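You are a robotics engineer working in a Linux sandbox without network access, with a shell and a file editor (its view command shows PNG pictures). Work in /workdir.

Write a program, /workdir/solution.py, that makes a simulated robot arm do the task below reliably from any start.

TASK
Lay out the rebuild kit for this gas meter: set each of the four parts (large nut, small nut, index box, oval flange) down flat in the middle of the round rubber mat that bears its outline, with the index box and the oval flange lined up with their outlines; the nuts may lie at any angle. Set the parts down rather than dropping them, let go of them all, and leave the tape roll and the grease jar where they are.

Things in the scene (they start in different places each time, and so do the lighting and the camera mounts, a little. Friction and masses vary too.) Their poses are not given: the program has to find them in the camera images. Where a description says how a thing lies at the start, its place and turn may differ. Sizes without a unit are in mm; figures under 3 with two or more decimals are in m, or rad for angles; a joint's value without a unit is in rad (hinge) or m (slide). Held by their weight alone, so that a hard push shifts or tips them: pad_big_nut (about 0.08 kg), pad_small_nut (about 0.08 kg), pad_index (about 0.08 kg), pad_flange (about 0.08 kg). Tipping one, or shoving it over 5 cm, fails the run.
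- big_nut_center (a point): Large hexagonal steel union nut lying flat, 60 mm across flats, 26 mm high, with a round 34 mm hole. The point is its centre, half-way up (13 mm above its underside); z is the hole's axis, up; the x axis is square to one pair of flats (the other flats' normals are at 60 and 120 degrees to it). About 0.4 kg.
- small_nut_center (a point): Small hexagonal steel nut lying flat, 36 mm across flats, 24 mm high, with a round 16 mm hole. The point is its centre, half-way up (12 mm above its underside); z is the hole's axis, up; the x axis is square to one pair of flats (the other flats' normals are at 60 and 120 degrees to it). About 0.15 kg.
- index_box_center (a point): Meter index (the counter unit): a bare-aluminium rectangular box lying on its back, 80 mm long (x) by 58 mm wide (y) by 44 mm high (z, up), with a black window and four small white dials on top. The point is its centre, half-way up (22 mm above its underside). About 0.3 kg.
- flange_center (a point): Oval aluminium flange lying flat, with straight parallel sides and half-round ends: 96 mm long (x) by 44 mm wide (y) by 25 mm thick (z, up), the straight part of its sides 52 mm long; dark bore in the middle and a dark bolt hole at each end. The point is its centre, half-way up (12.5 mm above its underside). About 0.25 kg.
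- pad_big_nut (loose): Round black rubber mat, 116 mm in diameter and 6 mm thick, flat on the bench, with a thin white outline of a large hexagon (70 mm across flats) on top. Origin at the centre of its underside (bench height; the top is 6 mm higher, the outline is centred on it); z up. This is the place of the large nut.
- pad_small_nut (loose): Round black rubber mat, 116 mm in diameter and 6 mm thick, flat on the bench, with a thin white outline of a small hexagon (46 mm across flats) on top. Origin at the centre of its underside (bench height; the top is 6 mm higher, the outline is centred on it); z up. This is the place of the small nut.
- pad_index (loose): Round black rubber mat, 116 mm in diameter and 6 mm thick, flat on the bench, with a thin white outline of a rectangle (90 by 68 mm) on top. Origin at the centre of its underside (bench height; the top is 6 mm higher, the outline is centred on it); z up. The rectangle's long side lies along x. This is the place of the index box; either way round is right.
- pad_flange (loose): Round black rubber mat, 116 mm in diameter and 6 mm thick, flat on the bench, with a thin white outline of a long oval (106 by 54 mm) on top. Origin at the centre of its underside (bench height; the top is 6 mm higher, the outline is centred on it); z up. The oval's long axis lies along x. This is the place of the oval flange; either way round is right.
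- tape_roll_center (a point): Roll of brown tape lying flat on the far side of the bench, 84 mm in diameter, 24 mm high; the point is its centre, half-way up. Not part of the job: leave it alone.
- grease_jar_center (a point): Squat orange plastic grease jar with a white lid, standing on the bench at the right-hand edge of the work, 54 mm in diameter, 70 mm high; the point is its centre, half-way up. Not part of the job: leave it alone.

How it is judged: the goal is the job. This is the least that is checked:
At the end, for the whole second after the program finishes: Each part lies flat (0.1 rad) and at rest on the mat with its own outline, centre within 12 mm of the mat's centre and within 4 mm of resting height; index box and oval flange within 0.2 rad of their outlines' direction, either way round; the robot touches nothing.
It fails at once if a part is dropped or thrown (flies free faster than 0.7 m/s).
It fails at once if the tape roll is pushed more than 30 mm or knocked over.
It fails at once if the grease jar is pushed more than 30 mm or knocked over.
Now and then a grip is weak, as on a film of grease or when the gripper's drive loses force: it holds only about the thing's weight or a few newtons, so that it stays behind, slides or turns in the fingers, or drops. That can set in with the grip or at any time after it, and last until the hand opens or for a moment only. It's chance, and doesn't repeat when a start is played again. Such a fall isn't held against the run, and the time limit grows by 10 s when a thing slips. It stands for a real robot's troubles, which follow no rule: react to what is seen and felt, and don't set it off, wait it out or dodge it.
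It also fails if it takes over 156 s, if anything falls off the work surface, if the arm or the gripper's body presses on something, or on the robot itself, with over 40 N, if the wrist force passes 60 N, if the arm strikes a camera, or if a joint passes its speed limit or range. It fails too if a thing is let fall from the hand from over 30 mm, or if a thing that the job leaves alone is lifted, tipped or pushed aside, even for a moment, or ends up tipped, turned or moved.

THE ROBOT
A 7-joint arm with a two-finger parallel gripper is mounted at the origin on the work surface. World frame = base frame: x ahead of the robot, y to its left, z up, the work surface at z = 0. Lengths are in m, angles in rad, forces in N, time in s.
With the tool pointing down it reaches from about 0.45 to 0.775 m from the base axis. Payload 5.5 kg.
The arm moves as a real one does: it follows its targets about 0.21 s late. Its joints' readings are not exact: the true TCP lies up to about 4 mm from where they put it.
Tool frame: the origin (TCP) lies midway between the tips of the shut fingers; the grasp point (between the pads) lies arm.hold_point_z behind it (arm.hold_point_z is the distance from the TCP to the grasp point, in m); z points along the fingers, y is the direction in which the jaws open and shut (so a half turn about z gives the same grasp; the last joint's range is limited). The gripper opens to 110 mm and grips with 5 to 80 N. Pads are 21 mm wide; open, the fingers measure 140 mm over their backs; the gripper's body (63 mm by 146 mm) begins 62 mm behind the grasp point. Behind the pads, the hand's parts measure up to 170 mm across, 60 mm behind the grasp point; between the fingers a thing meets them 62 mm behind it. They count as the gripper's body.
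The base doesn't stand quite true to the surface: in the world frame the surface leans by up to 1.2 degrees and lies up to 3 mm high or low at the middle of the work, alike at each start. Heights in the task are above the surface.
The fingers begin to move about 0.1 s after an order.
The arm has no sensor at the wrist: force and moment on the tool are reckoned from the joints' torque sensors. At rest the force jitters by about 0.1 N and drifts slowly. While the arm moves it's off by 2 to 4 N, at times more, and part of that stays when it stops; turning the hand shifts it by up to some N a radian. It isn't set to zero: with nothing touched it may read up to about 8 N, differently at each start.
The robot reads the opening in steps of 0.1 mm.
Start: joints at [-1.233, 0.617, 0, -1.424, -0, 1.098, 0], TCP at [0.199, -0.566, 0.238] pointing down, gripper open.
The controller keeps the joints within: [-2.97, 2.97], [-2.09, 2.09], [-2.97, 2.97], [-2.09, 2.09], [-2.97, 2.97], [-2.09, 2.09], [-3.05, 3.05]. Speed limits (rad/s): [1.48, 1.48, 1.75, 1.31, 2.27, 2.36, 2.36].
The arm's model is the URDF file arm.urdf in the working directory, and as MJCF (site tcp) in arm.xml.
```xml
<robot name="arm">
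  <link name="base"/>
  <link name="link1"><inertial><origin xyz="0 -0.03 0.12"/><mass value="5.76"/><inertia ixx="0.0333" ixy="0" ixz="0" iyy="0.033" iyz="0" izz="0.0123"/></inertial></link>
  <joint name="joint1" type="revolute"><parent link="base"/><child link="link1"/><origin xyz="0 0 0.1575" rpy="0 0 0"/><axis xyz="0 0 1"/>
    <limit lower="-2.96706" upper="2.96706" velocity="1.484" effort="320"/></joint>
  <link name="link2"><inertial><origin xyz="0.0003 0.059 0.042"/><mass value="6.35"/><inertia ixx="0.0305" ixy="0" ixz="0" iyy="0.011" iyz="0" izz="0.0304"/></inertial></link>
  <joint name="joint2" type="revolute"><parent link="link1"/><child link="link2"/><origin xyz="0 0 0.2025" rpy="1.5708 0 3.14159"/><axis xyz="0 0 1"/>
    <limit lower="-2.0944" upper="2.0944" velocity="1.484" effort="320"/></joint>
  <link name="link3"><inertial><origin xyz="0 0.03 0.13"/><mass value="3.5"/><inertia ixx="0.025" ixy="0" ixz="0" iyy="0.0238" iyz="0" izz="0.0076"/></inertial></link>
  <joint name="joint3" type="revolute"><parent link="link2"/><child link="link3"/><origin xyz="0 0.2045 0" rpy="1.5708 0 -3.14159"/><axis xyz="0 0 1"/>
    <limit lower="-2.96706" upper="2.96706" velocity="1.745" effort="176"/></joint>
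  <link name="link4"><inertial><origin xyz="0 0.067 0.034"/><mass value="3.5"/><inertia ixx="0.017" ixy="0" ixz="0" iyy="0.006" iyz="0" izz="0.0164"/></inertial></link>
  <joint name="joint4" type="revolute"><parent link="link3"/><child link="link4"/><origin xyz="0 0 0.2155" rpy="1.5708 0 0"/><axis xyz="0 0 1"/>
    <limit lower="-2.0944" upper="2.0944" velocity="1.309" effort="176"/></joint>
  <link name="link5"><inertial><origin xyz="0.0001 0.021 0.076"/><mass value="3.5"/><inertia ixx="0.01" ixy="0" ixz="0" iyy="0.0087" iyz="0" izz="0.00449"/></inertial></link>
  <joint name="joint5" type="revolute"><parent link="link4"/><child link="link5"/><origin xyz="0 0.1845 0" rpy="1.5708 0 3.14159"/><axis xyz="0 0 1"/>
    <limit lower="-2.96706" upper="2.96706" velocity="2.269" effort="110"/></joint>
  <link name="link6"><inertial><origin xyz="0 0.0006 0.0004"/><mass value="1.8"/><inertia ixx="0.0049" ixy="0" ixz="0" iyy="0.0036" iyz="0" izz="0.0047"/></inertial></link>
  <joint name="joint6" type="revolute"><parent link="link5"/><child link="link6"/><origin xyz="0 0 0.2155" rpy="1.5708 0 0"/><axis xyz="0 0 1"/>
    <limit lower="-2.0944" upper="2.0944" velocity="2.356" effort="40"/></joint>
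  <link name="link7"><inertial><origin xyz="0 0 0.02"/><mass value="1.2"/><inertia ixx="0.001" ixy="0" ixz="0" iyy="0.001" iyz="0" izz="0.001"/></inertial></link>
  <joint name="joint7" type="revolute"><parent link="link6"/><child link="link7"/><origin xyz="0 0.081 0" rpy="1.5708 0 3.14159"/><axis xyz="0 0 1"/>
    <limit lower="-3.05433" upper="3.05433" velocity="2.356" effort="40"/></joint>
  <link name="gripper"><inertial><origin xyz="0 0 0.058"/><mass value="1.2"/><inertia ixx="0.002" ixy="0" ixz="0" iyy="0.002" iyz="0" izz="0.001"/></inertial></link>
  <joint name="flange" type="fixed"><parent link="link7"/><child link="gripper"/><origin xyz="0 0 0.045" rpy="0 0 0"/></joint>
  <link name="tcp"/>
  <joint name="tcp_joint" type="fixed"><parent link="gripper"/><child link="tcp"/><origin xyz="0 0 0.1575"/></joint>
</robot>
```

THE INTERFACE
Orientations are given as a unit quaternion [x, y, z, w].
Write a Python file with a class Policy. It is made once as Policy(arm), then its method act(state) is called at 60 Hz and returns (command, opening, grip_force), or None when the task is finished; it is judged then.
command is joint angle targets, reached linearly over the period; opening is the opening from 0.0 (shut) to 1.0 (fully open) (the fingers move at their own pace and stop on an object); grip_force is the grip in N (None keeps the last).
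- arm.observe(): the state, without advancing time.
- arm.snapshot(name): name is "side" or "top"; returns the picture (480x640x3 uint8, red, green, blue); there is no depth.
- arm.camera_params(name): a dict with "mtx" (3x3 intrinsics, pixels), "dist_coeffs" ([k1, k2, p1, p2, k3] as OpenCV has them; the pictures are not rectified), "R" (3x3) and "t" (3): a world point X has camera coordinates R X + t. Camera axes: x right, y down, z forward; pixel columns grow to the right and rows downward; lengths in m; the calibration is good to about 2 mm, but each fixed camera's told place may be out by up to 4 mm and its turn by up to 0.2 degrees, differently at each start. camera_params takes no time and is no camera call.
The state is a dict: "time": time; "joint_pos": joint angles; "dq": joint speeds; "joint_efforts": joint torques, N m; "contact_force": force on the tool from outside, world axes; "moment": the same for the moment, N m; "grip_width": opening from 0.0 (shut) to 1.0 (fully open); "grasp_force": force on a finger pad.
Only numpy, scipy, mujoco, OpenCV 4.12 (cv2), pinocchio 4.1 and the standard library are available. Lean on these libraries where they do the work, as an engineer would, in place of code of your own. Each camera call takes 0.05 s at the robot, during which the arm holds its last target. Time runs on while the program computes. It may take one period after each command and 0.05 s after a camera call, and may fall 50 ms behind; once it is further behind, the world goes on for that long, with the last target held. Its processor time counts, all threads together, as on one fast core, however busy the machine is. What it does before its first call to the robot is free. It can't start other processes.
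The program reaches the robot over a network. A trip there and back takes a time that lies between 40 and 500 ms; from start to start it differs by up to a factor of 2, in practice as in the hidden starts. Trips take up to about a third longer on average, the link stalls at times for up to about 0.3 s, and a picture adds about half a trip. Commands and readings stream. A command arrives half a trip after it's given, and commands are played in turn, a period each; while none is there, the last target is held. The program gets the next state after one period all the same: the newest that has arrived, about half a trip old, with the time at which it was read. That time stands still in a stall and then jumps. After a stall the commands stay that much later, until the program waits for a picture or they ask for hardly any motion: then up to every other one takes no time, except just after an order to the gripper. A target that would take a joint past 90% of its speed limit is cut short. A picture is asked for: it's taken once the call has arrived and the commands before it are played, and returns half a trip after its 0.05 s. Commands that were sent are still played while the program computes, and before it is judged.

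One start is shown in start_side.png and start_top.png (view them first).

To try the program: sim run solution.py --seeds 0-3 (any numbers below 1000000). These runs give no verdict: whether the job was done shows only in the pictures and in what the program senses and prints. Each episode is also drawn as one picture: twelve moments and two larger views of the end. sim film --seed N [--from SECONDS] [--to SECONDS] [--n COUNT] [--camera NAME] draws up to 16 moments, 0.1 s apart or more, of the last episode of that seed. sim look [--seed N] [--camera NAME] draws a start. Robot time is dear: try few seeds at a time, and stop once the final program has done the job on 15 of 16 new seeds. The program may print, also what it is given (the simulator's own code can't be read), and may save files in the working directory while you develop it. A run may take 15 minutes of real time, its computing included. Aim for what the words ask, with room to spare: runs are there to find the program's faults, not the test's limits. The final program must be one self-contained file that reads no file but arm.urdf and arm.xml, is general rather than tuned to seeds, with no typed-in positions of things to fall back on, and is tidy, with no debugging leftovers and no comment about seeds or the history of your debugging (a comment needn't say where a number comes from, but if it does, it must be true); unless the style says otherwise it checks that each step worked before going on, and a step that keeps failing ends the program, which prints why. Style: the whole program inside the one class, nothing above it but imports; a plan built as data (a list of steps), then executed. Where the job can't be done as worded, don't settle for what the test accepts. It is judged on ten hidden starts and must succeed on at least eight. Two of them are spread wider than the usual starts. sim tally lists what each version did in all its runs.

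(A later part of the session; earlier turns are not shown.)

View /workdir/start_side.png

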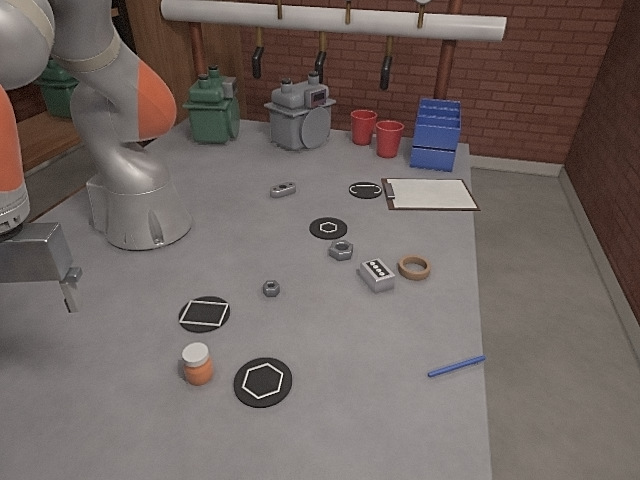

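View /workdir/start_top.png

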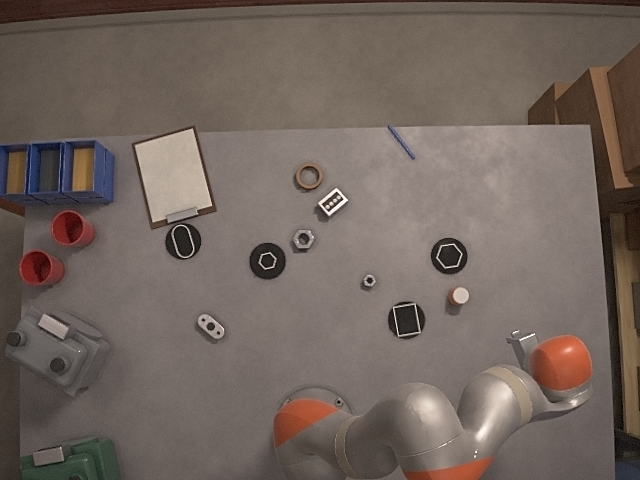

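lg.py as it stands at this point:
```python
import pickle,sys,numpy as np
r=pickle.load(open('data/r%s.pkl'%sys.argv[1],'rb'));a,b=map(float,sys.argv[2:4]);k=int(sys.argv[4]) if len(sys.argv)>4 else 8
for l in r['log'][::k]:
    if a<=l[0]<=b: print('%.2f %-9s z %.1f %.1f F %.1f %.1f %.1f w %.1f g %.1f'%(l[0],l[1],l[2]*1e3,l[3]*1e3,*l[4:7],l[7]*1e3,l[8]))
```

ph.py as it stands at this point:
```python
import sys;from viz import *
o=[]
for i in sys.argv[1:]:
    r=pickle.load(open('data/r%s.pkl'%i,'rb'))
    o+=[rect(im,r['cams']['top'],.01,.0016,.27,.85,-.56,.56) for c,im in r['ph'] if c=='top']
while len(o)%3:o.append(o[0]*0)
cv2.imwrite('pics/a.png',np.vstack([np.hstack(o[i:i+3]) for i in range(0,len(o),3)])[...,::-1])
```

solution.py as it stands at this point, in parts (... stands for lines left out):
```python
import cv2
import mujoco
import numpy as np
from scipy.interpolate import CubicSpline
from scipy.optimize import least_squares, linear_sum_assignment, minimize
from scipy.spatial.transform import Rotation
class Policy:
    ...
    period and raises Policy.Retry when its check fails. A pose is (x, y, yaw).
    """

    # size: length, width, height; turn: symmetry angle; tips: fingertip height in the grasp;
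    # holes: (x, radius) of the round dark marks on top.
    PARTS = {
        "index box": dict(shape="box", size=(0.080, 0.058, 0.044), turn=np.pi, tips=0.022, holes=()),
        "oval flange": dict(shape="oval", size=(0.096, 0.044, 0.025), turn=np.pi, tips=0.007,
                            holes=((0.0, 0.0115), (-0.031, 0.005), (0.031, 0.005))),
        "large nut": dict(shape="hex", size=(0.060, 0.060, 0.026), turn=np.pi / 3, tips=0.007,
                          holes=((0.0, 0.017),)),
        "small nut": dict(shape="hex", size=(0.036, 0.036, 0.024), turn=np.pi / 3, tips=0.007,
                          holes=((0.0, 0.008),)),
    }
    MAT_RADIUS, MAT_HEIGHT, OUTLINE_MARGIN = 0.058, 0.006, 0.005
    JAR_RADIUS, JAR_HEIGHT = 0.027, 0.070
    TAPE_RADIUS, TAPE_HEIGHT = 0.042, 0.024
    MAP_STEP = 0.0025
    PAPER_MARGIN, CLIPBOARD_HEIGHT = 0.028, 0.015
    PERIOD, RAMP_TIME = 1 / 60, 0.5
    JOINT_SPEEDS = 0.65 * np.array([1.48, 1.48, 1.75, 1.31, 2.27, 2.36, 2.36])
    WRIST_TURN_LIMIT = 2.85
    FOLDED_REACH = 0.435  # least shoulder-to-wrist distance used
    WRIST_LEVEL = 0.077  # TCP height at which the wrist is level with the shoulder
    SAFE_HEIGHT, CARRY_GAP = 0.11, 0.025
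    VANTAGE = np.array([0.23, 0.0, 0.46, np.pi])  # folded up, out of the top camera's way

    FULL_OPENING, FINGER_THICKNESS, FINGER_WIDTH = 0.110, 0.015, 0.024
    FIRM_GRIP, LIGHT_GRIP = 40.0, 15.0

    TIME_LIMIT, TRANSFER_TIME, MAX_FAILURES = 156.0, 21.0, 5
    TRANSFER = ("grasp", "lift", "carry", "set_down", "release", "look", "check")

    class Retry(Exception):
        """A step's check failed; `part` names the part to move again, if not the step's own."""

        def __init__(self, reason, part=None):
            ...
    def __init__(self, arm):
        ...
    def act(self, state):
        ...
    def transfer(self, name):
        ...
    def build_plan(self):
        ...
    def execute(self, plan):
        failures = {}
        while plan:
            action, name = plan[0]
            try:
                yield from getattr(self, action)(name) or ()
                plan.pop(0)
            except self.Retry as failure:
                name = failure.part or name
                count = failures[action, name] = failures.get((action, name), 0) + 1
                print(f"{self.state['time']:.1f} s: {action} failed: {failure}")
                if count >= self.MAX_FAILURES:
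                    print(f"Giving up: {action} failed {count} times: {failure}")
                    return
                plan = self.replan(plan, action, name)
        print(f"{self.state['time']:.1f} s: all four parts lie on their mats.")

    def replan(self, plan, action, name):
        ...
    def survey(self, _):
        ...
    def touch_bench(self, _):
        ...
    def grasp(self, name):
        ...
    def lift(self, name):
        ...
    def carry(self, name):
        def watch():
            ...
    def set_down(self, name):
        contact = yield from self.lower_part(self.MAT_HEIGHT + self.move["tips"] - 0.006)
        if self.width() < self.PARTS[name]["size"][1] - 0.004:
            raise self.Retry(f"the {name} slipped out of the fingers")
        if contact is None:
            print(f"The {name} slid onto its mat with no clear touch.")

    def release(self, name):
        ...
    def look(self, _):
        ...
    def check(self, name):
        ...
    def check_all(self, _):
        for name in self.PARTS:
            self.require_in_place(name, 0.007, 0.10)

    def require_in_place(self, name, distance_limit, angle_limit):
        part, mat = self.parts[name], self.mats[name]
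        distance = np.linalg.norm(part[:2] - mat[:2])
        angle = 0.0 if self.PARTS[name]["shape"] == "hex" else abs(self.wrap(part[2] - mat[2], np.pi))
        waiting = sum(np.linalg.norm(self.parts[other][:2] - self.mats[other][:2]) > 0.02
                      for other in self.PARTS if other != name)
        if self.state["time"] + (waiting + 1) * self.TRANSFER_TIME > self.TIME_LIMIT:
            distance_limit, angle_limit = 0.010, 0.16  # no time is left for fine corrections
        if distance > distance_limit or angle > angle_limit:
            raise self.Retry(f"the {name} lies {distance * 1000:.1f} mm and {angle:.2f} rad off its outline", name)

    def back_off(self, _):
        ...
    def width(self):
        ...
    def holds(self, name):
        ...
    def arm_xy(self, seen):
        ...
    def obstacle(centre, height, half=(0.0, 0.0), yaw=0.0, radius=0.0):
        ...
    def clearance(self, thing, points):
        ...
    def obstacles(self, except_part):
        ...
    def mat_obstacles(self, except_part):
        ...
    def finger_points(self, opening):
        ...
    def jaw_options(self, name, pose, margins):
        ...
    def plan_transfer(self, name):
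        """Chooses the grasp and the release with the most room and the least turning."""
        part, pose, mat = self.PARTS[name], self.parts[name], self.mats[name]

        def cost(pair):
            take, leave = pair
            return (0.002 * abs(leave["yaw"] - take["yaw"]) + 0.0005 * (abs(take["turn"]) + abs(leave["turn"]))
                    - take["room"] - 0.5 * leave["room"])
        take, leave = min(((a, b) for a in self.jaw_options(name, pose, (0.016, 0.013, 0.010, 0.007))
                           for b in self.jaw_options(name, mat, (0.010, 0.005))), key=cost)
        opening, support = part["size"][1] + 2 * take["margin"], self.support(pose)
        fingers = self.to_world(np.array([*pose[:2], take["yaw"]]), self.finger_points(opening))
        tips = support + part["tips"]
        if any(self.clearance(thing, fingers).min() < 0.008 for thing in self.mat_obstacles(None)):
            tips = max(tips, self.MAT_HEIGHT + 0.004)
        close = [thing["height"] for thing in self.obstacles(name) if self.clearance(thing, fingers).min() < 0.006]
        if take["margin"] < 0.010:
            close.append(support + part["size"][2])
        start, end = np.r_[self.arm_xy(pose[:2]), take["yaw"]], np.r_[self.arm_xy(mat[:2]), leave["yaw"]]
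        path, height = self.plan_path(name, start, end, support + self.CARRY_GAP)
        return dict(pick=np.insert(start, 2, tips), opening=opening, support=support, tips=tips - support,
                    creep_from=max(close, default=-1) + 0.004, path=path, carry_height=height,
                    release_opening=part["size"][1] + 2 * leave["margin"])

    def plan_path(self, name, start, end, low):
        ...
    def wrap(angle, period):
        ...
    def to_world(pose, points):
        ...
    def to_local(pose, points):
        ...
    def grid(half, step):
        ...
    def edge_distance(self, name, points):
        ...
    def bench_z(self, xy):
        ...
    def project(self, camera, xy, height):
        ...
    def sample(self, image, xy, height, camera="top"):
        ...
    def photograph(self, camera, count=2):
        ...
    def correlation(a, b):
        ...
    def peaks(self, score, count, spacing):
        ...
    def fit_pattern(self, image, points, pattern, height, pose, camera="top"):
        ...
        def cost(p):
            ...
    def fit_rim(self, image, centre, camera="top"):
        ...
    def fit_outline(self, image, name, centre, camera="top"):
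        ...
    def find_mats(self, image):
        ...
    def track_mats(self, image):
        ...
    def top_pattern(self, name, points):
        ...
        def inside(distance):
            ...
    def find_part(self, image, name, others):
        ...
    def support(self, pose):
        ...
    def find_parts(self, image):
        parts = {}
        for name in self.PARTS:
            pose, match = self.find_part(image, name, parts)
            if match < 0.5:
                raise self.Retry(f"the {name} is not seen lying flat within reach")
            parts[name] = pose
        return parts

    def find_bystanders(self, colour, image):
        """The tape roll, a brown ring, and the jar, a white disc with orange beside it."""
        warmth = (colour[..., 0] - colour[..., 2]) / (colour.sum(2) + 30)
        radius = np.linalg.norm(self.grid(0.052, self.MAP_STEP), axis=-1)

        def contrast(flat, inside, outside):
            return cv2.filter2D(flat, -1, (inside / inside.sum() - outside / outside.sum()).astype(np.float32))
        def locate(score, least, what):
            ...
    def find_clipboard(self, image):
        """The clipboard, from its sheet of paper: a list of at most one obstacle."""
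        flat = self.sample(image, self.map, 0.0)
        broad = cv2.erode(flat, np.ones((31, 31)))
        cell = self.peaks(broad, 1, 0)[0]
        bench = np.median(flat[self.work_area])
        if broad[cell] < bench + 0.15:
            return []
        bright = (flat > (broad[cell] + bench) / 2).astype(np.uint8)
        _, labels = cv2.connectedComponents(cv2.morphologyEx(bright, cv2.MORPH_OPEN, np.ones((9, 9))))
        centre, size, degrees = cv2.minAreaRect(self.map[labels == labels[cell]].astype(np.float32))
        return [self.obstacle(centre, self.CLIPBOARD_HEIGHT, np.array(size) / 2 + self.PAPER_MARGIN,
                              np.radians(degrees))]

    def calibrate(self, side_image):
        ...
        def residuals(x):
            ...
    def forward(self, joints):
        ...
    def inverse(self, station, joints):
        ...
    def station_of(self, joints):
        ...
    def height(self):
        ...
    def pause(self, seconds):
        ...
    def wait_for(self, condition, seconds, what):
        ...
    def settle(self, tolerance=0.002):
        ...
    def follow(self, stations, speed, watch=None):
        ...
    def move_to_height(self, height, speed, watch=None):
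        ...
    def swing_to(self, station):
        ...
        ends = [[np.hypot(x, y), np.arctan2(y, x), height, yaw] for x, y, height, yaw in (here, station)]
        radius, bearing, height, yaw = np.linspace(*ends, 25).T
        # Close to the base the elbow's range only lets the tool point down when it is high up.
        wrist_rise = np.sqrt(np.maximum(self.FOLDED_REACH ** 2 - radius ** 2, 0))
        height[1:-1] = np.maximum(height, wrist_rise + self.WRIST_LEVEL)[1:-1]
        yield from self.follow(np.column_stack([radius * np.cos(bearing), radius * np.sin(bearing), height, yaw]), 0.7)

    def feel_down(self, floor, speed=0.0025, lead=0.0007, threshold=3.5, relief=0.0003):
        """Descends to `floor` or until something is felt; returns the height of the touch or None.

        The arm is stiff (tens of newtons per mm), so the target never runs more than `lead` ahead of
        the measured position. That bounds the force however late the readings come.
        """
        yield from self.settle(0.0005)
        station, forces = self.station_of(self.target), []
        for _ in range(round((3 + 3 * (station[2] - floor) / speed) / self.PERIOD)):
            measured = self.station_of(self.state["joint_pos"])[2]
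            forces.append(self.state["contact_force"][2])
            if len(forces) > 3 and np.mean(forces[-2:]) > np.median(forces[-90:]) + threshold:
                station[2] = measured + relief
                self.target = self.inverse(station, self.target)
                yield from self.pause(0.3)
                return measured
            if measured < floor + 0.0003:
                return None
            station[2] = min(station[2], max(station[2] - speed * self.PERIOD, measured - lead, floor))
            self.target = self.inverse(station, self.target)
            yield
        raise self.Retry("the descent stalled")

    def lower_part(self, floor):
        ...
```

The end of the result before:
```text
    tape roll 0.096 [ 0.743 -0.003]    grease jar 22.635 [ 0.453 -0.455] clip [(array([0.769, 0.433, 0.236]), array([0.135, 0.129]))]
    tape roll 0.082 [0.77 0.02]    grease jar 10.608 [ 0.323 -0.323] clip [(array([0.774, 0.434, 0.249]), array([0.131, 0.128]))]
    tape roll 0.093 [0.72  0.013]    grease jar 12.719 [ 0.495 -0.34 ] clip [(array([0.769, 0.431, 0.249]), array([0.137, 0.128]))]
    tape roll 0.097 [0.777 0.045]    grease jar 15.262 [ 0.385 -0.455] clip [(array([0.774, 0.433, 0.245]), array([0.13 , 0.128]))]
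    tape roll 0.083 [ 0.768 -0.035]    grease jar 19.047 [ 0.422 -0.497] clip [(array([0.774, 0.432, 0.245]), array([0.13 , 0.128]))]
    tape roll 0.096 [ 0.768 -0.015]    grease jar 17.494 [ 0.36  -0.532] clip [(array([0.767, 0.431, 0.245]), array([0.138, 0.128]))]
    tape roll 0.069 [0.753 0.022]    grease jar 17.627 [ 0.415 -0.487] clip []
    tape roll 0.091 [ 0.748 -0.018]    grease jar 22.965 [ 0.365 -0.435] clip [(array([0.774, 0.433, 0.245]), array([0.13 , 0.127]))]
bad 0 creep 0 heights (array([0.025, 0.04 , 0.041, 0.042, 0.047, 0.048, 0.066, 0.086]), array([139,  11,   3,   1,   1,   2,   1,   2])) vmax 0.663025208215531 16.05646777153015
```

```bash
cd /workdir; python3 - <<'E'
s=open('solution.py').read()
a="        cell = self.peaks(broad, 1, 0)[0]\n"
assert a in s
s=s.replace(a,"        beside_work = (self.map_radius > 0.7) & (self.map_radius < 0.92)\n        cell = np.unravel_index(np.argmax(broad * beside_work), broad.shape)\n")
open('solution.py','w').write(s)
E
sed -i 's/range(40)/range(1)/' tp.py; python3 tp.py | cut -c75-; cat solution.py dbg_tail.txt > dbg.py; sim run dbg.py --seeds 2-5
```

```text
lip [(array([0.769, 0.434, 0.245]), array([0.135, 0.128]))]
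[(array([0.774, 0.434, 0.249]), array([0.131, 0.128]))]
p [(array([0.768, 0.432, 0.245]), array([0.137, 0.128]))]
p [(array([0.774, 0.433, 0.241]), array([0.13 , 0.128]))]
lip [(array([0.774, 0.432, 0.245]), array([0.13 , 0.128]))]
lip [(array([0.767, 0.431, 0.245]), array([0.138, 0.128]))]
p [(array([0.775, 0.434, 0.249]), array([0.13 , 0.128]))]
lip [(array([0.774, 0.433, 0.245]), array([0.13 , 0.127]))]
5256888768 0.41449928283691406
seed 2: ran (84.83 s, 6.29 s of it while the program computed)
  peaks (forces smoothed over 0.04 s; joint_speed as a share of its limit): {'wrist_N': 27.46, 'joint_speed': 0.65}
  printed:
    id 8862471
      10.9 touch 0.5 [-0.003  0.004  0.009] [0.86, 0.89, 0.92, 0.83]
      25.5 oval flange err mm [0.3 1. ] ang 0.010 match [0.86, 0.81, 0.89, 0.8] bias [0. 0.] w43.6 open76 creep0 carry25 dz-0.1
      41.1 large nut err mm [ 0.9 -2.8] ang -0.005 match [0.86, 0.82, 0.84, 0.8] bias [-0.1  0. ] w59.5 open92 creep0 carry25 dz0.5
      56.7 index box err mm [-1.5  0.2] ang -0.008 match [0.79, 0.81, 0.84, 0.79] bias [ 0.3 -1.7] w57.5 open90 creep0 carry25 dz-0.2
    63.7 s: lift failed: the small nut stayed behind
      82.2 small nut err mm [1.2 2.1] ang -0.061 match [0.79, 0.82, 0.83, 0.78] bias [-0. -1.] w35.6 open68 creep0 carry25 dz-0.5
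      final [1.6, 1.0, 2.9, 2.4] mats moved [0.1, 0.0, 0.2, 3.6]
    82.2 s: all four parts lie on their mats.
seed 3: ran (76.08 s, 5.09 s of it while the program computed)
  peaks (forces smoothed over 0.04 s; joint_speed as a share of its limit): {'wrist_N': 31.01, 'joint_speed': 0.64}
  printed:
    id 8870089
      9.9 touch 1.0 [-0.001  0.001  0.005] [0.85, 0.92, 0.86, 0.83]
      24.2 oval flange err mm [-0.2 -1. ] ang 0.024 match [0.85, 0.87, 0.86, 0.83] bias [0. 0.] w43.6 open76 creep0 carry25 dz2.9
      39.0 large nut err mm [-0.8 -2.2] ang 0.077 match [0.85, 0.87, 0.9, 0.83] bias [-0.3 -0.1] w59.8 open92 creep0 carry25 dz-0.0
      57.2 index box err mm [-0.8  0.3] ang 0.002 match [0.74, 0.87, 0.89, 0.83] bias [-0.8 -1.3] w57.5 open90 creep0 carry25 dz-4.2
      73.6 small nut err mm [0.7 0.5] ang -0.098 match [0.74, 0.87, 0.9, 0.72] bias [-1.3 -1.1] w35.6 open68 creep0 carry25 dz-2.9
      final [0.9, 1.0, 2.4, 0.9] mats moved [0.2, 0.0, 0.2, 0.1]
    73.6 s: all four parts lie on their mats.
seed 4: ran (100.72 s, 6.97 s of it while the program computed)
  peaks (forces smoothed over 0.04 s; joint_speed as a share of its limit): {'wrist_N': 31.24, 'joint_speed': 0.65}
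  printed:
    id 8867701
      9.9 touch 0.8 [-0.    -0.001  0.012] [0.88, 0.92, 0.88, 0.88]
      23.6 oval flange err mm [ 0.5 -0.6] ang 0.020 match [0.87, 0.87, 0.88, 0.86] bias [0. 0.] w43.6 open76 creep0 carry25 dz0.7
      39.2 large nut err mm [-2.5  0. ] ang -0.003 match [0.87, 0.88, 0.91, 0.86] bias [ 0.2 -0.4] w59.5 open92 creep0 carry25 dz0.6
      53.8 index box err mm [-5.7 -4.7] ang -0.002 match [0.76, 0.88, 0.91, 0.87] bias [ 0.1 -0.6] w57.5 open90 creep0 carry25 dz1.1
    53.8 s: check failed: the index box lies 7.4 mm and 0.00 rad off its outline
      67.8 index box err mm [-0.9  0.3] ang 0.004 match [0.71, 0.88, 0.91, 0.87] bias [-4.1 -0.7] w57.5 open90 creep0 carry31 dz-0.3
      84.5 small nut err mm [ 2.3 -4.8] ang -0.011 match [0.72, 0.88, 0.91, 0.73] bias [-3.2 -0.8] w35.6 open68 creep0 carry25 dz-2.8
    84.5 s: check failed: the small nut lies 5.3 mm and 0.00 rad off its outline
      98.2 small nut err mm [ 0.5 -0.5] ang -0.084 match [0.72, 0.87, 0.91, 0.78] bias [-1.5 -4.1] w35.6 open68 creep0 carry31 dz-0.3
      final [1.0, 0.8, 2.6, 0.7] mats moved [0.1, 0.0, 0.1, 0.2]
    98.2 s: all four parts lie on their mats.
seed 5: ran (76.33 s, 5.09 s of it while the program computed)
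  peaks (forces smoothed over 0.04 s; joint_speed as a share of its limit): {'wrist_N': 26.89, 'joint_speed': 0.65}
  printed:
    id 8863089
      10.7 touch -0.4 [0.    0.    0.014] [0.84, 0.92, 0.84, 0.79]
      24.9 oval flange err mm [-3.2  3.5] ang -0.013 match [0.84, 0.83, 0.85, 0.78] bias [0. 0.] w43.6 open76 creep0 carry25 dz1.6
      43.4 large nut err mm [-0.3 -3.4] ang -0.009 match [0.84, 0.84, 0.9, 0.78] bias [-1.8 -0.1] w59.5 open92 creep0 carry40 dz-1.9
      58.2 index box err mm [0.  1.4] ang -0.017 match [0.78, 0.84, 0.9, 0.78] bias [-1.9 -2.3] w57.5 open90 creep0 carry25 dz-0.2
      73.8 small nut err mm [1.6 1.7] ang -0.011 match [0.78, 0.84, 0.9, 0.86] bias [-1.8 -1.2] w35.8 open68 creep0 carry25 dz1.7
      final [1.5, 4.7, 3.3, 2.3] mats moved [3.1, 0.0, 0.1, 0.0]
    73.8 s: all four parts lie on their mats.
seed 2 drawn, picture: /workdir/pics/film_16_2.png
seed 3 drawn, picture: /workdir/pics/film_16_3.png
seed 4 drawn, picture: /workdir/pics/film_16_4.png
seed 5 drawn, picture: /workdir/pics/film_16_5.png
4 run
```

```bash
cd /workdir; cat > fin.py <<'E'
import sys,pickle,numpy as np,cv2
from solution import Policy
class A:
    def __init__(s,r):s.r=r;s.k={'top':0,'side':1}
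    def camera_params(s,n):return s.r['cams'][n]
    def snapshot(s,n):return s.r['ph'][s.k[n]][1]
rows=[]
for i in sys.argv[1:]:
    r=pickle.load(open('data/r%s.pkl'%i,'rb'));a=A(r);p=Policy(a);p.survey(None);a.k['top']=-1
    col,im=p.photograph('top');p.track_mats(im);p.parts=p.find_parts(im);o=[]
    g=p.grid(.068,.0006)
    for n,m in p.mats.items():
        c=p.sample(col,g+m[:2],.006+p.PARTS[n]['size'][2]).copy()
        c[np.abs(p.edge_distance(n,p.to_local(m,g+m[:2])))<.0003]=(255,0,0)
        C=-p.cameras['top']['R'].T@p.cameras['top']['t'];G=g+m[:2];G=G+(G-C[:2])*p.PARTS[n]['size'][2]/C[2]
        c[np.abs(np.linalg.norm(G-m[:2],axis=-1)-.058)<.0003]=(0,255,0);o.append(c)
    rows.append(np.hstack(o))
if len(rows)%2:rows.append(rows[0]*0)
cv2.imwrite('pics/a.png',np.vstack([np.hstack(rows[i:i+2]) for i in range(0,len(rows),2)])[...,::-1].astype('u1'))
E
python3 fin.py 7171077 7168799 8862471 8870089 8867701 8863089
```

View /workdir/pics/a.png

View /workdir/pics/film_16_2.png

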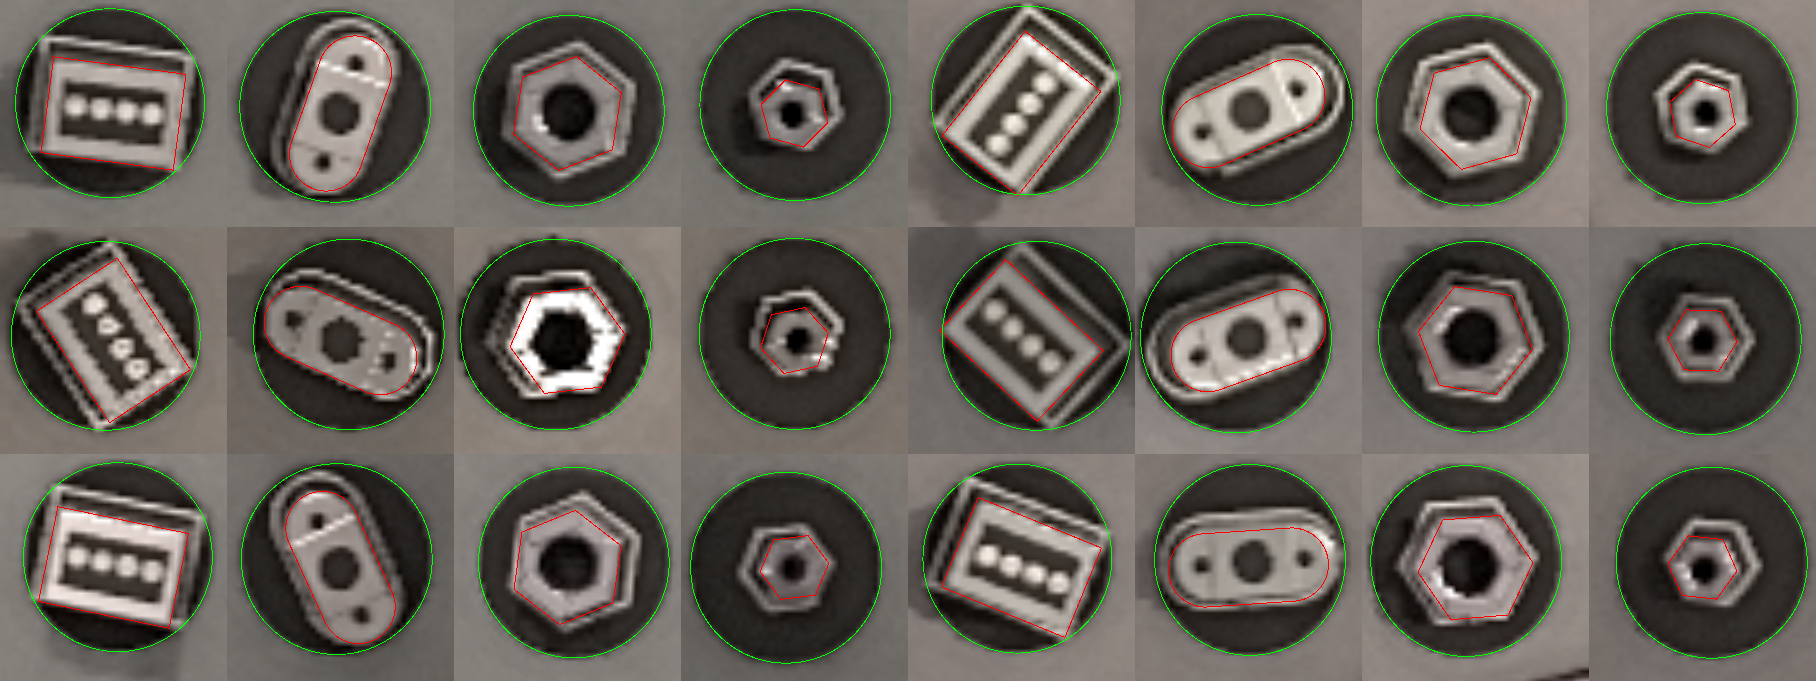

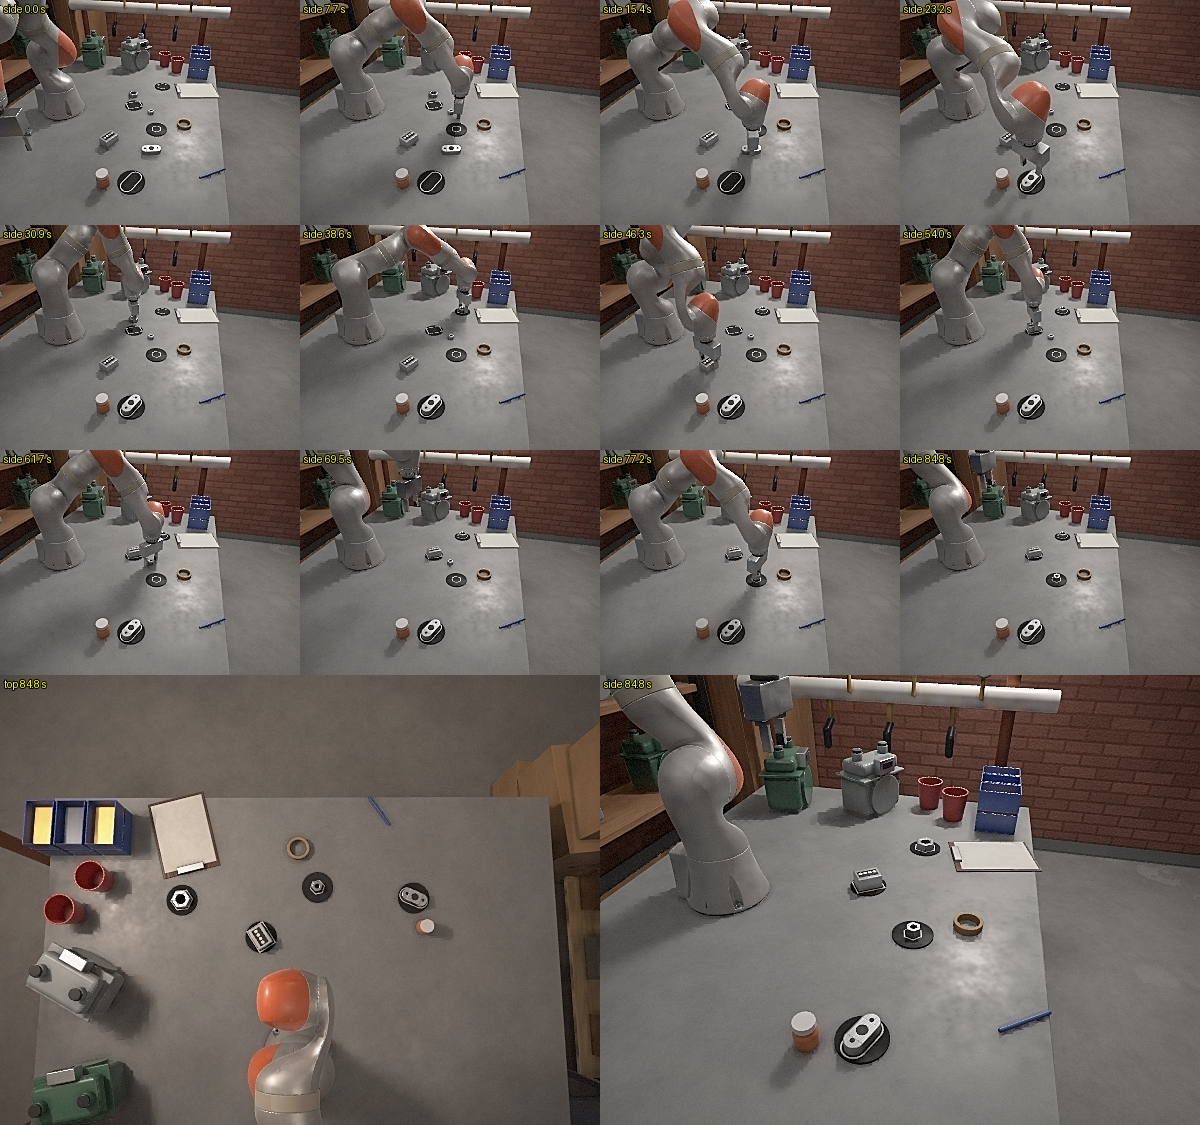

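```bash
cd /workdir; python3 - <<'E'
s=open('solution.py').read()
def R(a,b):
    global s
    assert s.count(a)==1,a
    s=s.replace(a,b)
s=s[:s.index("    def feel_down(")]+'''    def feel_down(self, floor, brisk_until=np.inf, relief=0.0003):
        """Descends to `floor` or until something is felt; returns the height of the touch or None.

        The arm is stiff (tens of newtons per mm), so the target leads the measured position by
        very little. That bounds the force however late the readings come. Above `brisk_until`
        it leads by more.
        """
        yield from self.settle(0.0005)
        station, forces = self.station_of(self.target), []
        for _ in range(round((3 + abs(station[2] - floor) / 0.0008) / self.PERIOD)):
            measured = self.station_of(self.state["joint_pos"])[2]
            forces.append(self.state["contact_force"][2])
            if len(forces) > 3 and np.mean(forces[-2:]) > np.median(forces[-90:]) + self.TOUCH_FORCE:
                station[2] = measured + relief
                self.target = self.inverse(station, self.target)
                yield from self.pause(0.3)
                return measured
            if measured < floor + 0.0003:
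                return None
            lead = np.clip(measured - brisk_until, self.SLOW_LEAD, self.BRISK_LEAD)
            station[2] = min(station[2], max(station[2] - self.FEEL_SPEED * self.PERIOD, measured - lead, floor))
            self.target = self.inverse(station, self.target)
            yield
        raise self.Retry("the descent stalled")

    def lower_part(self, floor):
        """Lowers the held part until it rests, in a grip light enough to give way at the touch.

        The fingertips do not give way, so the descent slows before they could meet a mat.
        """
        self.grip = self.LIGHT_GRIP
        return (yield from self.feel_down(floor, brisk_until=self.MAT_HEIGHT + 0.006, relief=-0.0002))
'''
R("    FIRM_GRIP, LIGHT_GRIP = 40.0, 15.0\n","    FIRM_GRIP, LIGHT_GRIP = 40.0, 15.0\n    TOUCH_FORCE, FEEL_SPEED, SLOW_LEAD, BRISK_LEAD = 4.0, 0.008, 0.0006, 0.0025\n")
s=s.replace("tips=0.007","tips=0.008")
R("self.MAT_HEIGHT + 0.004)","self.MAT_HEIGHT + 0.006)")
R('self.move["tips"] - 0.006)','self.move["tips"] - 0.007)')
R('''            print(f"The {name} slid onto its mat with no clear touch.")''','''            print(f"No touch was felt under the {name}, though it is lower than its mat: it slid in the fingers.")''')
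R('''        for name in self.PARTS:
            self.require_in_place(name, 0.007, 0.10)

    def require_in_place(self, name, distance_limit, angle_limit):
        part, mat = self.parts[name], self.mats[name]
        distance = np.linalg.norm(part[:2] - mat[:2])
        angle = 0.0 if self.PARTS[name]["shape"] == "hex" else abs(self.wrap(part[2] - mat[2], np.pi))
        waiting = sum(np.linalg.norm(self.parts[other][:2] - self.mats[other][:2]) > 0.02
                      for other in self.PARTS if other != name)
''','''        for name in self.PARTS:
            self.require_in_place(name, 0.007, 0.10)
        print("Done:", "; ".join("{} {:.1f} mm, {:.2f} rad off".format(name, *self.misplacement(name) * (1000, 1))
                                 for name in self.PARTS))

    def misplacement(self, name):
        """A part's distance and angle from its outline; a nut may lie at any angle."""
        part, mat = self.parts[name], self.mats[name]
        angle = 0.0 if self.PARTS[name]["shape"] == "hex" else abs(self.wrap(part[2] - mat[2], np.pi))
        return np.array([np.linalg.norm(part[:2] - mat[:2]), angle])

    def require_in_place(self, name, distance_limit, angle_limit):
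        distance, angle = self.misplacement(name)
        waiting = sum(self.misplacement(other)[0] > 0.02 for other in self.PARTS if other != name)
''')
R('''        print(f"{self.state['time']:.1f} s: all four parts lie on their mats.")\n''','')
open('solution.py','w').write(s)
E
cat solution.py dbg_tail.txt > dbg.py
cat dbg.py - > inj.py <<'E'
_Q=Policy
class Policy(_Q):
    def act(s,st):
        if s.cur=='carry': s.cc=getattr(s,'cc',0)+1
        return super().act(st)
    def follow(s,stations,speed,watch=None):
        def w():
            if getattr(s,'cc',0)==75: s.cc+=1; raise s.Retry('injected false alarm')
            watch()
        return super().follow(stations,speed,w if watch else None)
E
sim run inj.py --seeds 6; sim run dbg.py --seeds 7-10
```

```text
seed 6: ran (90.39 s, 6.35 s of it while the program computed)
  peaks (forces smoothed over 0.04 s; joint_speed as a share of its limit): {'wrist_N': 30.6, 'joint_speed': 0.65}
  printed:
    id 7172167
      11.2 touch -0.4 [-0.001  0.001  0.007] [0.86, 0.94, 0.91, 0.9]
    18.9 s: carry failed: injected false alarm
      41.8 oval flange err mm [-0.8 -3.2] ang 0.012 match [0.86, 0.89, 0.9, 0.91] bias [0. 0.] w43.8 open76 creep0 carry25 dz0.1
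      58.4 large nut err mm [-0.8  0.7] ang 0.027 match [0.86, 0.89, 0.93, 0.91] bias [-1.2 -2. ] w59.5 open92 creep0 carry25 dz2.0
      73.2 index box err mm [-0.4  0.5] ang 0.008 match [0.8, 0.89, 0.93, 0.91] bias [-1.7 -1.5] w57.5 open90 creep0 carry25 dz-1.0
      87.7 small nut err mm [0.6 1.6] ang 0.045 match [0.8, 0.89, 0.93, 0.87] bias [-1.6 -1. ] w35.6 open68 creep0 carry25 dz-0.9
    Done: index box 0.6 mm, 0.01 rad off; oval flange 3.2 mm, 0.01 rad off; large nut 1.0 mm, 0.00 rad off; small nut 1.7 mm, 0.00 rad off
      final [0.6, 3.2, 1.0, 1.7] mats moved [0.1, 0.2, 0.1, 0.0]
seed 6 drawn, picture: /workdir/pics/film_17_6.png
1 run
seed 7: ran (88.69 s, 6.28 s of it while the program computed)
  peaks (forces smoothed over 0.04 s; joint_speed as a share of its limit): {'wrist_N': 32.83, 'joint_speed': 0.65}
  printed:
    id 4172310
      11.9 touch -0.8 [ 0.001 -0.001  0.008] [0.87, 0.94, 0.9, 0.83]
      25.8 oval flange err mm [-0.8 -8. ] ang 0.038 match [0.87, 0.85, 0.9, 0.83] bias [0. 0.] w43.6 open76 creep0 carry25 dz0.0
    25.8 s: check failed: the oval flange lies 8.1 mm and 0.04 rad off its outline
      40.0 oval flange err mm [0.5 0.8] ang 0.012 match [0.87, 0.87, 0.9, 0.82] bias [-4.  -4.3] w43.7 open76 creep0 carry31 dz-0.2
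      55.0 large nut err mm [-0.1  1.8] ang 0.001 match [0.87, 0.87, 0.89, 0.82] bias [-3.  -3.2] w59.5 open92 creep0 carry25 dz0.3
      71.1 index box err mm [ 1.5 -0.6] ang 0.007 match [0.78, 0.87, 0.9, 0.82] bias [-4.  -1.9] w57.5 open90 creep0 carry25 dz-1.9
      86.0 small nut err mm [1.7 1.9] ang -0.013 match [0.78, 0.87, 0.9, 0.8] bias [-2.6 -2.1] w35.6 open68 creep0 carry25 dz0.2
    Done: index box 1.6 mm, 0.01 rad off; oval flange 1.0 mm, 0.01 rad off; large nut 1.9 mm, 0.00 rad off; small nut 2.6 mm, 0.00 rad off
      final [1.6, 1.0, 1.9, 2.6] mats moved [0.1, 0.0, 5.1, 0.1]
seed 8: ran (91.22 s, 6.25 s of it while the program computed)
  peaks (forces smoothed over 0.04 s; joint_speed as a share of its limit): {'wrist_N': 29.36, 'joint_speed': 0.65}
  printed:
    id 4306537
      10.8 touch 0.4 [-0.001 -0.     0.007] [0.88, 0.94, 0.9, 0.92]
      24.7 oval flange err mm [  0.1 -10.3] ang 0.029 match [0.85, 0.79, 0.86, 0.81] bias [0. 0.] w43.7 open76 creep0 carry25 dz0.7
    24.7 s: check failed: the oval flange lies 10.3 mm and 0.03 rad off its outline
      38.7 oval flange err mm [0.  0.2] ang 0.006 match [0.85, 0.84, 0.86, 0.82] bias [-4.7 -4.2] w43.6 open76 creep0 carry31 dz-0.2
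      56.3 large nut err mm [ 2.7 -4.2] ang 0.008 match [0.87, 0.88, 0.92, 0.89] bias [-4.2 -3.9] w59.5 open92 creep0 carry25 dz1.4
      71.1 index box err mm [-1.3 -0.2] ang 0.006 match [0.74, 0.84, 0.9, 0.82] bias [-3.  -5.3] w57.5 open90 creep0 carry25 dz1.7
      88.6 small nut err mm [-0.7  1.1] ang 0.507 match [0.74, 0.84, 0.9, 0.77] bias [-2.9 -5.8] w35.8 open68 creep0 carry25 dz-2.3
    Done: index box 1.3 mm, 0.01 rad off; oval flange 0.2 mm, 0.01 rad off; large nut 5.0 mm, 0.00 rad off; small nut 1.3 mm, 0.00 rad off
      final [1.3, 0.2, 5.0, 1.3] mats moved [0.1, 0.0, 0.1, 6.2]
seed 9: ran (87.55 s, 6.14 s of it while the program computed)
  peaks (forces smoothed over 0.04 s; joint_speed as a share of its limit): {'wrist_N': 30.11, 'joint_speed': 0.65}
  printed:
    id 4413224
      10.0 touch 1.4 [-0.001 -0.     0.013] [0.85, 0.92, 0.91, 0.86]
      25.1 oval flange err mm [-6.6  3.1] ang 0.025 match [0.82, 0.79, 0.88, 0.84] bias [0. 0.] w43.6 open76 creep0 carry25 dz1.6
    25.1 s: check failed: the oval flange lies 7.3 mm and 0.03 rad off its outline
      40.0 oval flange err mm [0.3 0.5] ang 0.003 match [0.82, 0.79, 0.88, 0.85] bias [-1.4  4.3] w43.7 open76 creep0 carry31 dz-0.1
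      54.5 large nut err mm [ 0.  -4.1] ang -0.005 match [0.82, 0.79, 0.9, 0.84] bias [-1.1  3.4] w59.5 open92 creep0 carry25 dz-0.7
      68.7 index box err mm [ 1.2 -1.8] ang 0.004 match [0.68, 0.79, 0.9, 0.84] bias [-2.9  1.8] w57.5 open90 creep0 carry25 dz-0.0
      84.9 small nut err mm [-1.6 -0.4] ang -0.134 match [0.68, 0.79, 0.9, 0.77] bias [-2.   0.8] w35.6 open68 creep0 carry25 dz0.0
    Done: index box 2.1 mm, 0.00 rad off; oval flange 0.6 mm, 0.00 rad off; large nut 4.1 mm, 0.00 rad off; small nut 1.7 mm, 0.00 rad off
      final [2.1, 0.6, 4.1, 1.7] mats moved [0.4, 0.0, 0.3, 0.2]
seed 10: ran (90.18 s, 6.34 s of it while the program computed)
  peaks (forces smoothed over 0.04 s; joint_speed as a share of its limit): {'wrist_N': 29.89, 'joint_speed': 0.64}
  printed:
    id 4489230
      10.2 touch 1.6 [-0.002  0.     0.012] [0.85, 0.93, 0.88, 0.85]
      26.1 oval flange err mm [ 0.1 -2. ] ang 0.034 match [0.86, 0.89, 0.89, 0.84] bias [0. 0.] w43.7 open76 creep0 carry25 dz-0.7
      42.2 large nut err mm [-2.5  4.9] ang 0.010 match [0.86, 0.89, 0.91, 0.83] bias [-0.7 -0.7] w59.5 open92 creep0 carry25 dz-1.8
    42.2 s: check failed: the large nut lies 5.4 mm and 0.00 rad off its outline
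      56.4 large nut err mm [0.  0.5] ang 0.021 match [0.85, 0.89, 0.86, 0.83] bias [-3.8  3.4] w59.5 open92 creep0 carry31 dz-0.2
      71.7 index box err mm [-1.8  1.3] ang 0.009 match [0.85, 0.89, 0.86, 0.84] bias [-3.2  3.4] w57.5 open90 creep0 carry25 dz0.6
      87.5 small nut err mm [ 1.  -0.8] ang -0.061 match [0.85, 0.89, 0.86, 0.83] bias [-3.7  3.6] w35.6 open68 creep0 carry25 dz0.0
    Done: index box 2.0 mm, 0.00 rad off; oval flange 2.0 mm, 0.03 rad off; large nut 0.6 mm, 0.00 rad off; small nut 1.3 mm, 0.00 rad off
      final [2.0, 2.0, 0.6, 1.3] mats moved [0.1, 0.0, 0.1, 0.2]
seed 7 drawn, picture: /workdir/pics/film_21_7.png
seed 8 drawn, picture: /workdir/pics/film_21_8.png
seed 9 drawn, picture: /workdir/pics/film_21_9.png
seed 10 drawn, picture: /workdir/pics/film_21_10.png
4 run
```

```bash
cd /workdir; python3 lg.py 4306537 75 86.5 12; echo; python3 lg.py 4172310 45 52.5 12; python3 fin.py 4172310 4306537 4413224 4489230
```

View /workdir/pics/a.png

```text
75.17 grasp     z 63.9 100.8 F 8.1 -0.6 5.0 w 68.0 g 0.0
75.38 grasp     z 40.4 81.6 F 7.6 0.7 4.8 w 68.0 g 0.0
75.58 grasp     z 18.0 57.8 F 7.6 1.1 3.4 w 68.0 g 0.0
75.78 grasp     z 8.3 34.6 F 7.7 1.4 3.3 w 68.0 g 0.0
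75.98 grasp     z 8.0 16.2 F 9.2 2.0 2.6 w 68.0 g 0.0
76.18 grasp     z 8.0 9.6 F 7.6 1.1 3.6 w 68.0 g 0.0
76.38 grasp     z 8.0 8.2 F 7.3 0.7 3.5 w 68.0 g 0.0
76.58 grasp     z 8.0 8.1 F 7.2 0.9 5.0 w 36.0 g 40.0
76.78 grasp     z 8.0 8.1 F 7.0 0.7 5.8 w 36.0 g 40.0
76.97 grasp     z 8.0 8.1 F 7.0 0.7 5.9 w 36.0 g 40.0
77.17 grasp     z 8.0 8.0 F 7.4 1.1 4.7 w 35.8 g 9.2
77.38 lift      z 8.5 8.1 F 7.5 1.1 4.6 w 35.8 g 9.2
77.58 lift      z 16.9 8.4 F 7.3 1.3 2.4 w 35.8 g 9.2
77.78 lift      z 29.8 13.3 F 7.4 0.9 0.0 w 35.6 g 40.0
77.97 lift      z 33.0 24.4 F 9.2 0.0 2.2 w 35.6 g 40.0
78.17 carry     z 33.0 31.1 F 10.1 0.8 1.3 w 35.6 g 40.0
78.37 carry     z 33.0 32.6 F 9.7 0.1 0.6 w 35.6 g 40.0
78.58 carry     z 33.0 32.9 F 5.5 0.9 -0.4 w 35.6 g 40.0
78.78 carry     z 33.0 33.0 F 6.0 2.0 0.7 w 35.6 g 40.0
78.98 carry     z 33.0 33.0 F 7.4 1.4 2.3 w 35.6 g 40.0
79.17 carry     z 33.0 32.9 F 7.7 1.7 0.6 w 35.6 g 40.0
79.38 carry     z 33.0 32.9 F 6.1 1.7 1.4 w 35.6 g 40.0
79.58 carry     z 33.0 32.9 F 9.3 -0.1 1.7 w 35.6 g 40.0
79.78 carry     z 33.0 32.9 F 6.9 -2.5 1.9 w 35.6 g 40.0
79.98 carry     z 33.0 32.9 F 7.5 -0.4 3.4 w 35.6 g 40.0
80.18 carry     z 33.0 32.9 F 7.6 -0.1 0.8 w 35.6 g 40.0
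80.38 carry     z 33.0 32.9 F 7.1 2.0 0.4 w 35.6 g 40.0
80.58 carry     z 33.0 32.9 F 6.3 0.7 1.1 w 35.6 g 40.0
80.78 carry     z 33.0 32.9 F 7.6 1.2 2.5 w 35.6 g 40.0
80.98 carry     z 33.0 32.9 F 6.9 -0.8 0.0 w 35.6 g 40.0
81.17 carry     z 33.0 32.9 F 4.9 -0.8 1.5 w 35.6 g 40.0
81.37 carry     z 33.0 32.9 F 6.2 -0.7 2.0 w 35.6 g 40.0
81.58 carry     z 33.0 33.0 F 4.3 -2.7 1.4 w 35.6 g 40.0
81.78 carry     z 33.0 33.0 F 6.0 -2.1 0.1 w 35.6 g 40.0
81.98 set_down  z 33.0 33.0 F 3.1 -1.0 1.3 w 35.6 g 40.0
82.17 set_down  z 32.7 33.0 F 3.6 -0.6 1.7 w 35.8 g 15.0
82.38 set_down  z 31.1 32.8 F 3.7 -1.0 1.9 w 35.8 g 15.0
82.52 set_down  z 29.6 32.1 F 4.3 -1.3 1.5 w 35.8 g 15.0
82.78 set_down  z 28.0 30.4 F 4.8 -1.1 3.2 w 35.8 g 15.0
82.97 set_down  z 26.6 29.1 F 4.9 -0.8 3.2 w 35.8 g 15.0
83.18 set_down  z 25.2 27.6 F 4.5 -1.5 3.0 w 35.8 g 15.0
83.38 set_down  z 23.7 26.2 F 4.7 -0.5 3.8 w 35.8 g 15.0
83.57 set_down  z 22.3 24.8 F 5.1 -0.1 3.8 w 35.8 g 15.0
83.78 set_down  z 20.8 23.2 F 4.5 -0.5 3.4 w 35.8 g 15.0
83.98 set_down  z 19.4 21.8 F 4.4 0.1 3.3 w 35.8 g 15.0
84.17 set_down  z 17.9 20.4 F 4.3 1.1 3.0 w 35.8 g 15.0
84.38 set_down  z 16.4 18.9 F 6.0 1.1 2.3 w 35.8 g 15.0
84.58 set_down  z 14.9 17.3 F 5.1 2.4 2.7 w 35.8 g 15.0
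84.78 set_down  z 13.4 15.8 F 5.6 1.6 3.0 w 35.8 g 15.0
84.98 set_down  z 12.0 14.2 F 6.0 0.9 3.8 w 35.8 g 15.0
85.17 set_down  z 12.0 12.8 F 6.6 1.0 3.6 w 35.8 g 15.0
85.38 set_down  z 11.5 12.1 F 7.1 0.4 3.5 w 35.8 g 15.0
85.58 set_down  z 11.7 11.8 F 3.9 1.1 15.2 w 35.8 g 15.0
85.77 set_down  z 11.7 11.8 F 3.6 1.2 15.2 w 35.8 g 15.0
85.98 release   z 11.7 11.8 F 7.4 0.4 4.2 w 37.3 g 0.0
86.17 look      z 12.3 11.7 F 6.8 0.8 4.6 w 55.5 g 0.0
86.38 look      z 32.4 12.1 F 6.6 0.5 3.3 w 56.0 g 0.0

45.09 grasp     z 8.0 9.6 F -1.4 -3.2 0.0 w 92.0 g 0.0
45.31 grasp     z 8.0 8.2 F -1.2 -3.3 -0.6 w 92.0 g 0.0
45.50 grasp     z 8.0 8.1 F -1.8 -3.2 0.2 w 59.5 g 40.0
45.71 grasp     z 8.0 8.0 F -2.1 -3.3 1.1 w 59.5 g 40.0
45.91 grasp     z 8.0 8.1 F -2.1 -3.3 1.3 w 59.5 g 40.0
46.11 grasp     z 8.0 8.0 F -2.3 -3.3 1.2 w 59.5 g 40.0
46.31 lift      z 9.1 8.0 F -2.3 -3.3 1.2 w 59.5 g 40.0
46.50 lift      z 19.3 8.3 F -0.6 -3.3 -5.8 w 59.5 g 40.0
46.70 lift      z 31.1 13.6 F -1.1 -3.2 -6.8 w 59.5 g 40.0
46.89 lift      z 33.0 24.3 F 0.0 -1.9 -6.1 w 59.5 g 40.0
47.11 carry     z 33.0 31.2 F -1.1 -1.7 -6.1 w 59.5 g 40.0
47.31 carry     z 33.0 32.6 F -1.1 -1.9 -4.6 w 59.5 g 40.0
47.49 carry     z 33.0 32.8 F -0.9 0.7 -4.5 w 59.5 g 40.0
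47.71 carry     z 33.0 32.8 F 1.4 -1.2 -4.1 w 59.5 g 40.0
47.86 carry     z 33.0 32.8 F -0.0 0.1 -3.8 w 59.5 g 40.0
48.09 carry     z 33.0 32.8 F -2.0 1.1 -4.8 w 59.5 g 40.0
48.28 carry     z 33.0 32.8 F -1.1 -3.7 -4.6 w 59.5 g 40.0
48.50 carry     z 33.0 32.9 F -1.9 -0.7 -6.0 w 59.5 g 40.0
48.70 set_down  z 33.0 32.9 F -0.9 -0.2 -3.4 w 59.5 g 40.0
48.90 set_down  z 33.0 32.9 F -1.0 -0.8 -2.6 w 59.6 g 15.0
49.09 set_down  z 31.5 32.9 F -0.9 -0.6 -2.6 w 59.6 g 15.0
49.30 set_down  z 29.9 32.1 F -0.6 -0.5 -2.8 w 59.6 g 15.0
49.50 set_down  z 28.3 30.7 F -0.5 -0.9 -2.9 w 59.6 g 15.0
49.70 set_down  z 26.7 29.1 F -0.2 -1.3 -3.0 w 59.6 g 15.0
49.90 set_down  z 25.1 27.5 F 0.4 -1.7 -2.6 w 59.6 g 15.0
50.08 set_down  z 23.6 26.1 F -0.6 -3.0 -3.1 w 59.6 g 15.0
50.30 set_down  z 22.0 24.4 F -0.5 -2.8 -2.4 w 59.6 g 15.0
50.50 set_down  z 20.4 22.9 F -0.8 -2.5 -1.6 w 59.6 g 15.0
50.71 set_down  z 18.9 21.2 F -1.5 -2.2 -2.1 w 59.6 g 15.0
50.91 set_down  z 17.3 19.6 F -2.1 -1.7 -2.0 w 59.6 g 15.0
51.10 set_down  z 15.8 18.1 F -1.8 -1.7 -1.9 w 59.6 g 15.0
51.30 set_down  z 14.2 16.5 F -1.9 -2.3 -1.4 w 59.6 g 15.0
51.50 set_down  z 12.6 14.9 F -1.5 -2.0 -2.6 w 59.6 g 15.0
51.69 set_down  z 14.3 14.0 F -12.0 -0.6 33.7 w 59.6 g 15.0
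51.88 release   z 14.3 14.1 F -5.7 -1.5 10.0 w 59.6 g 15.0
52.09 release   z 14.3 14.2 F -1.1 -1.8 2.7 w 64.4 g 0.0
52.28 look      z 15.8 14.3 F -1.5 -1.9 2.4 w 79.7 g 0.0
```

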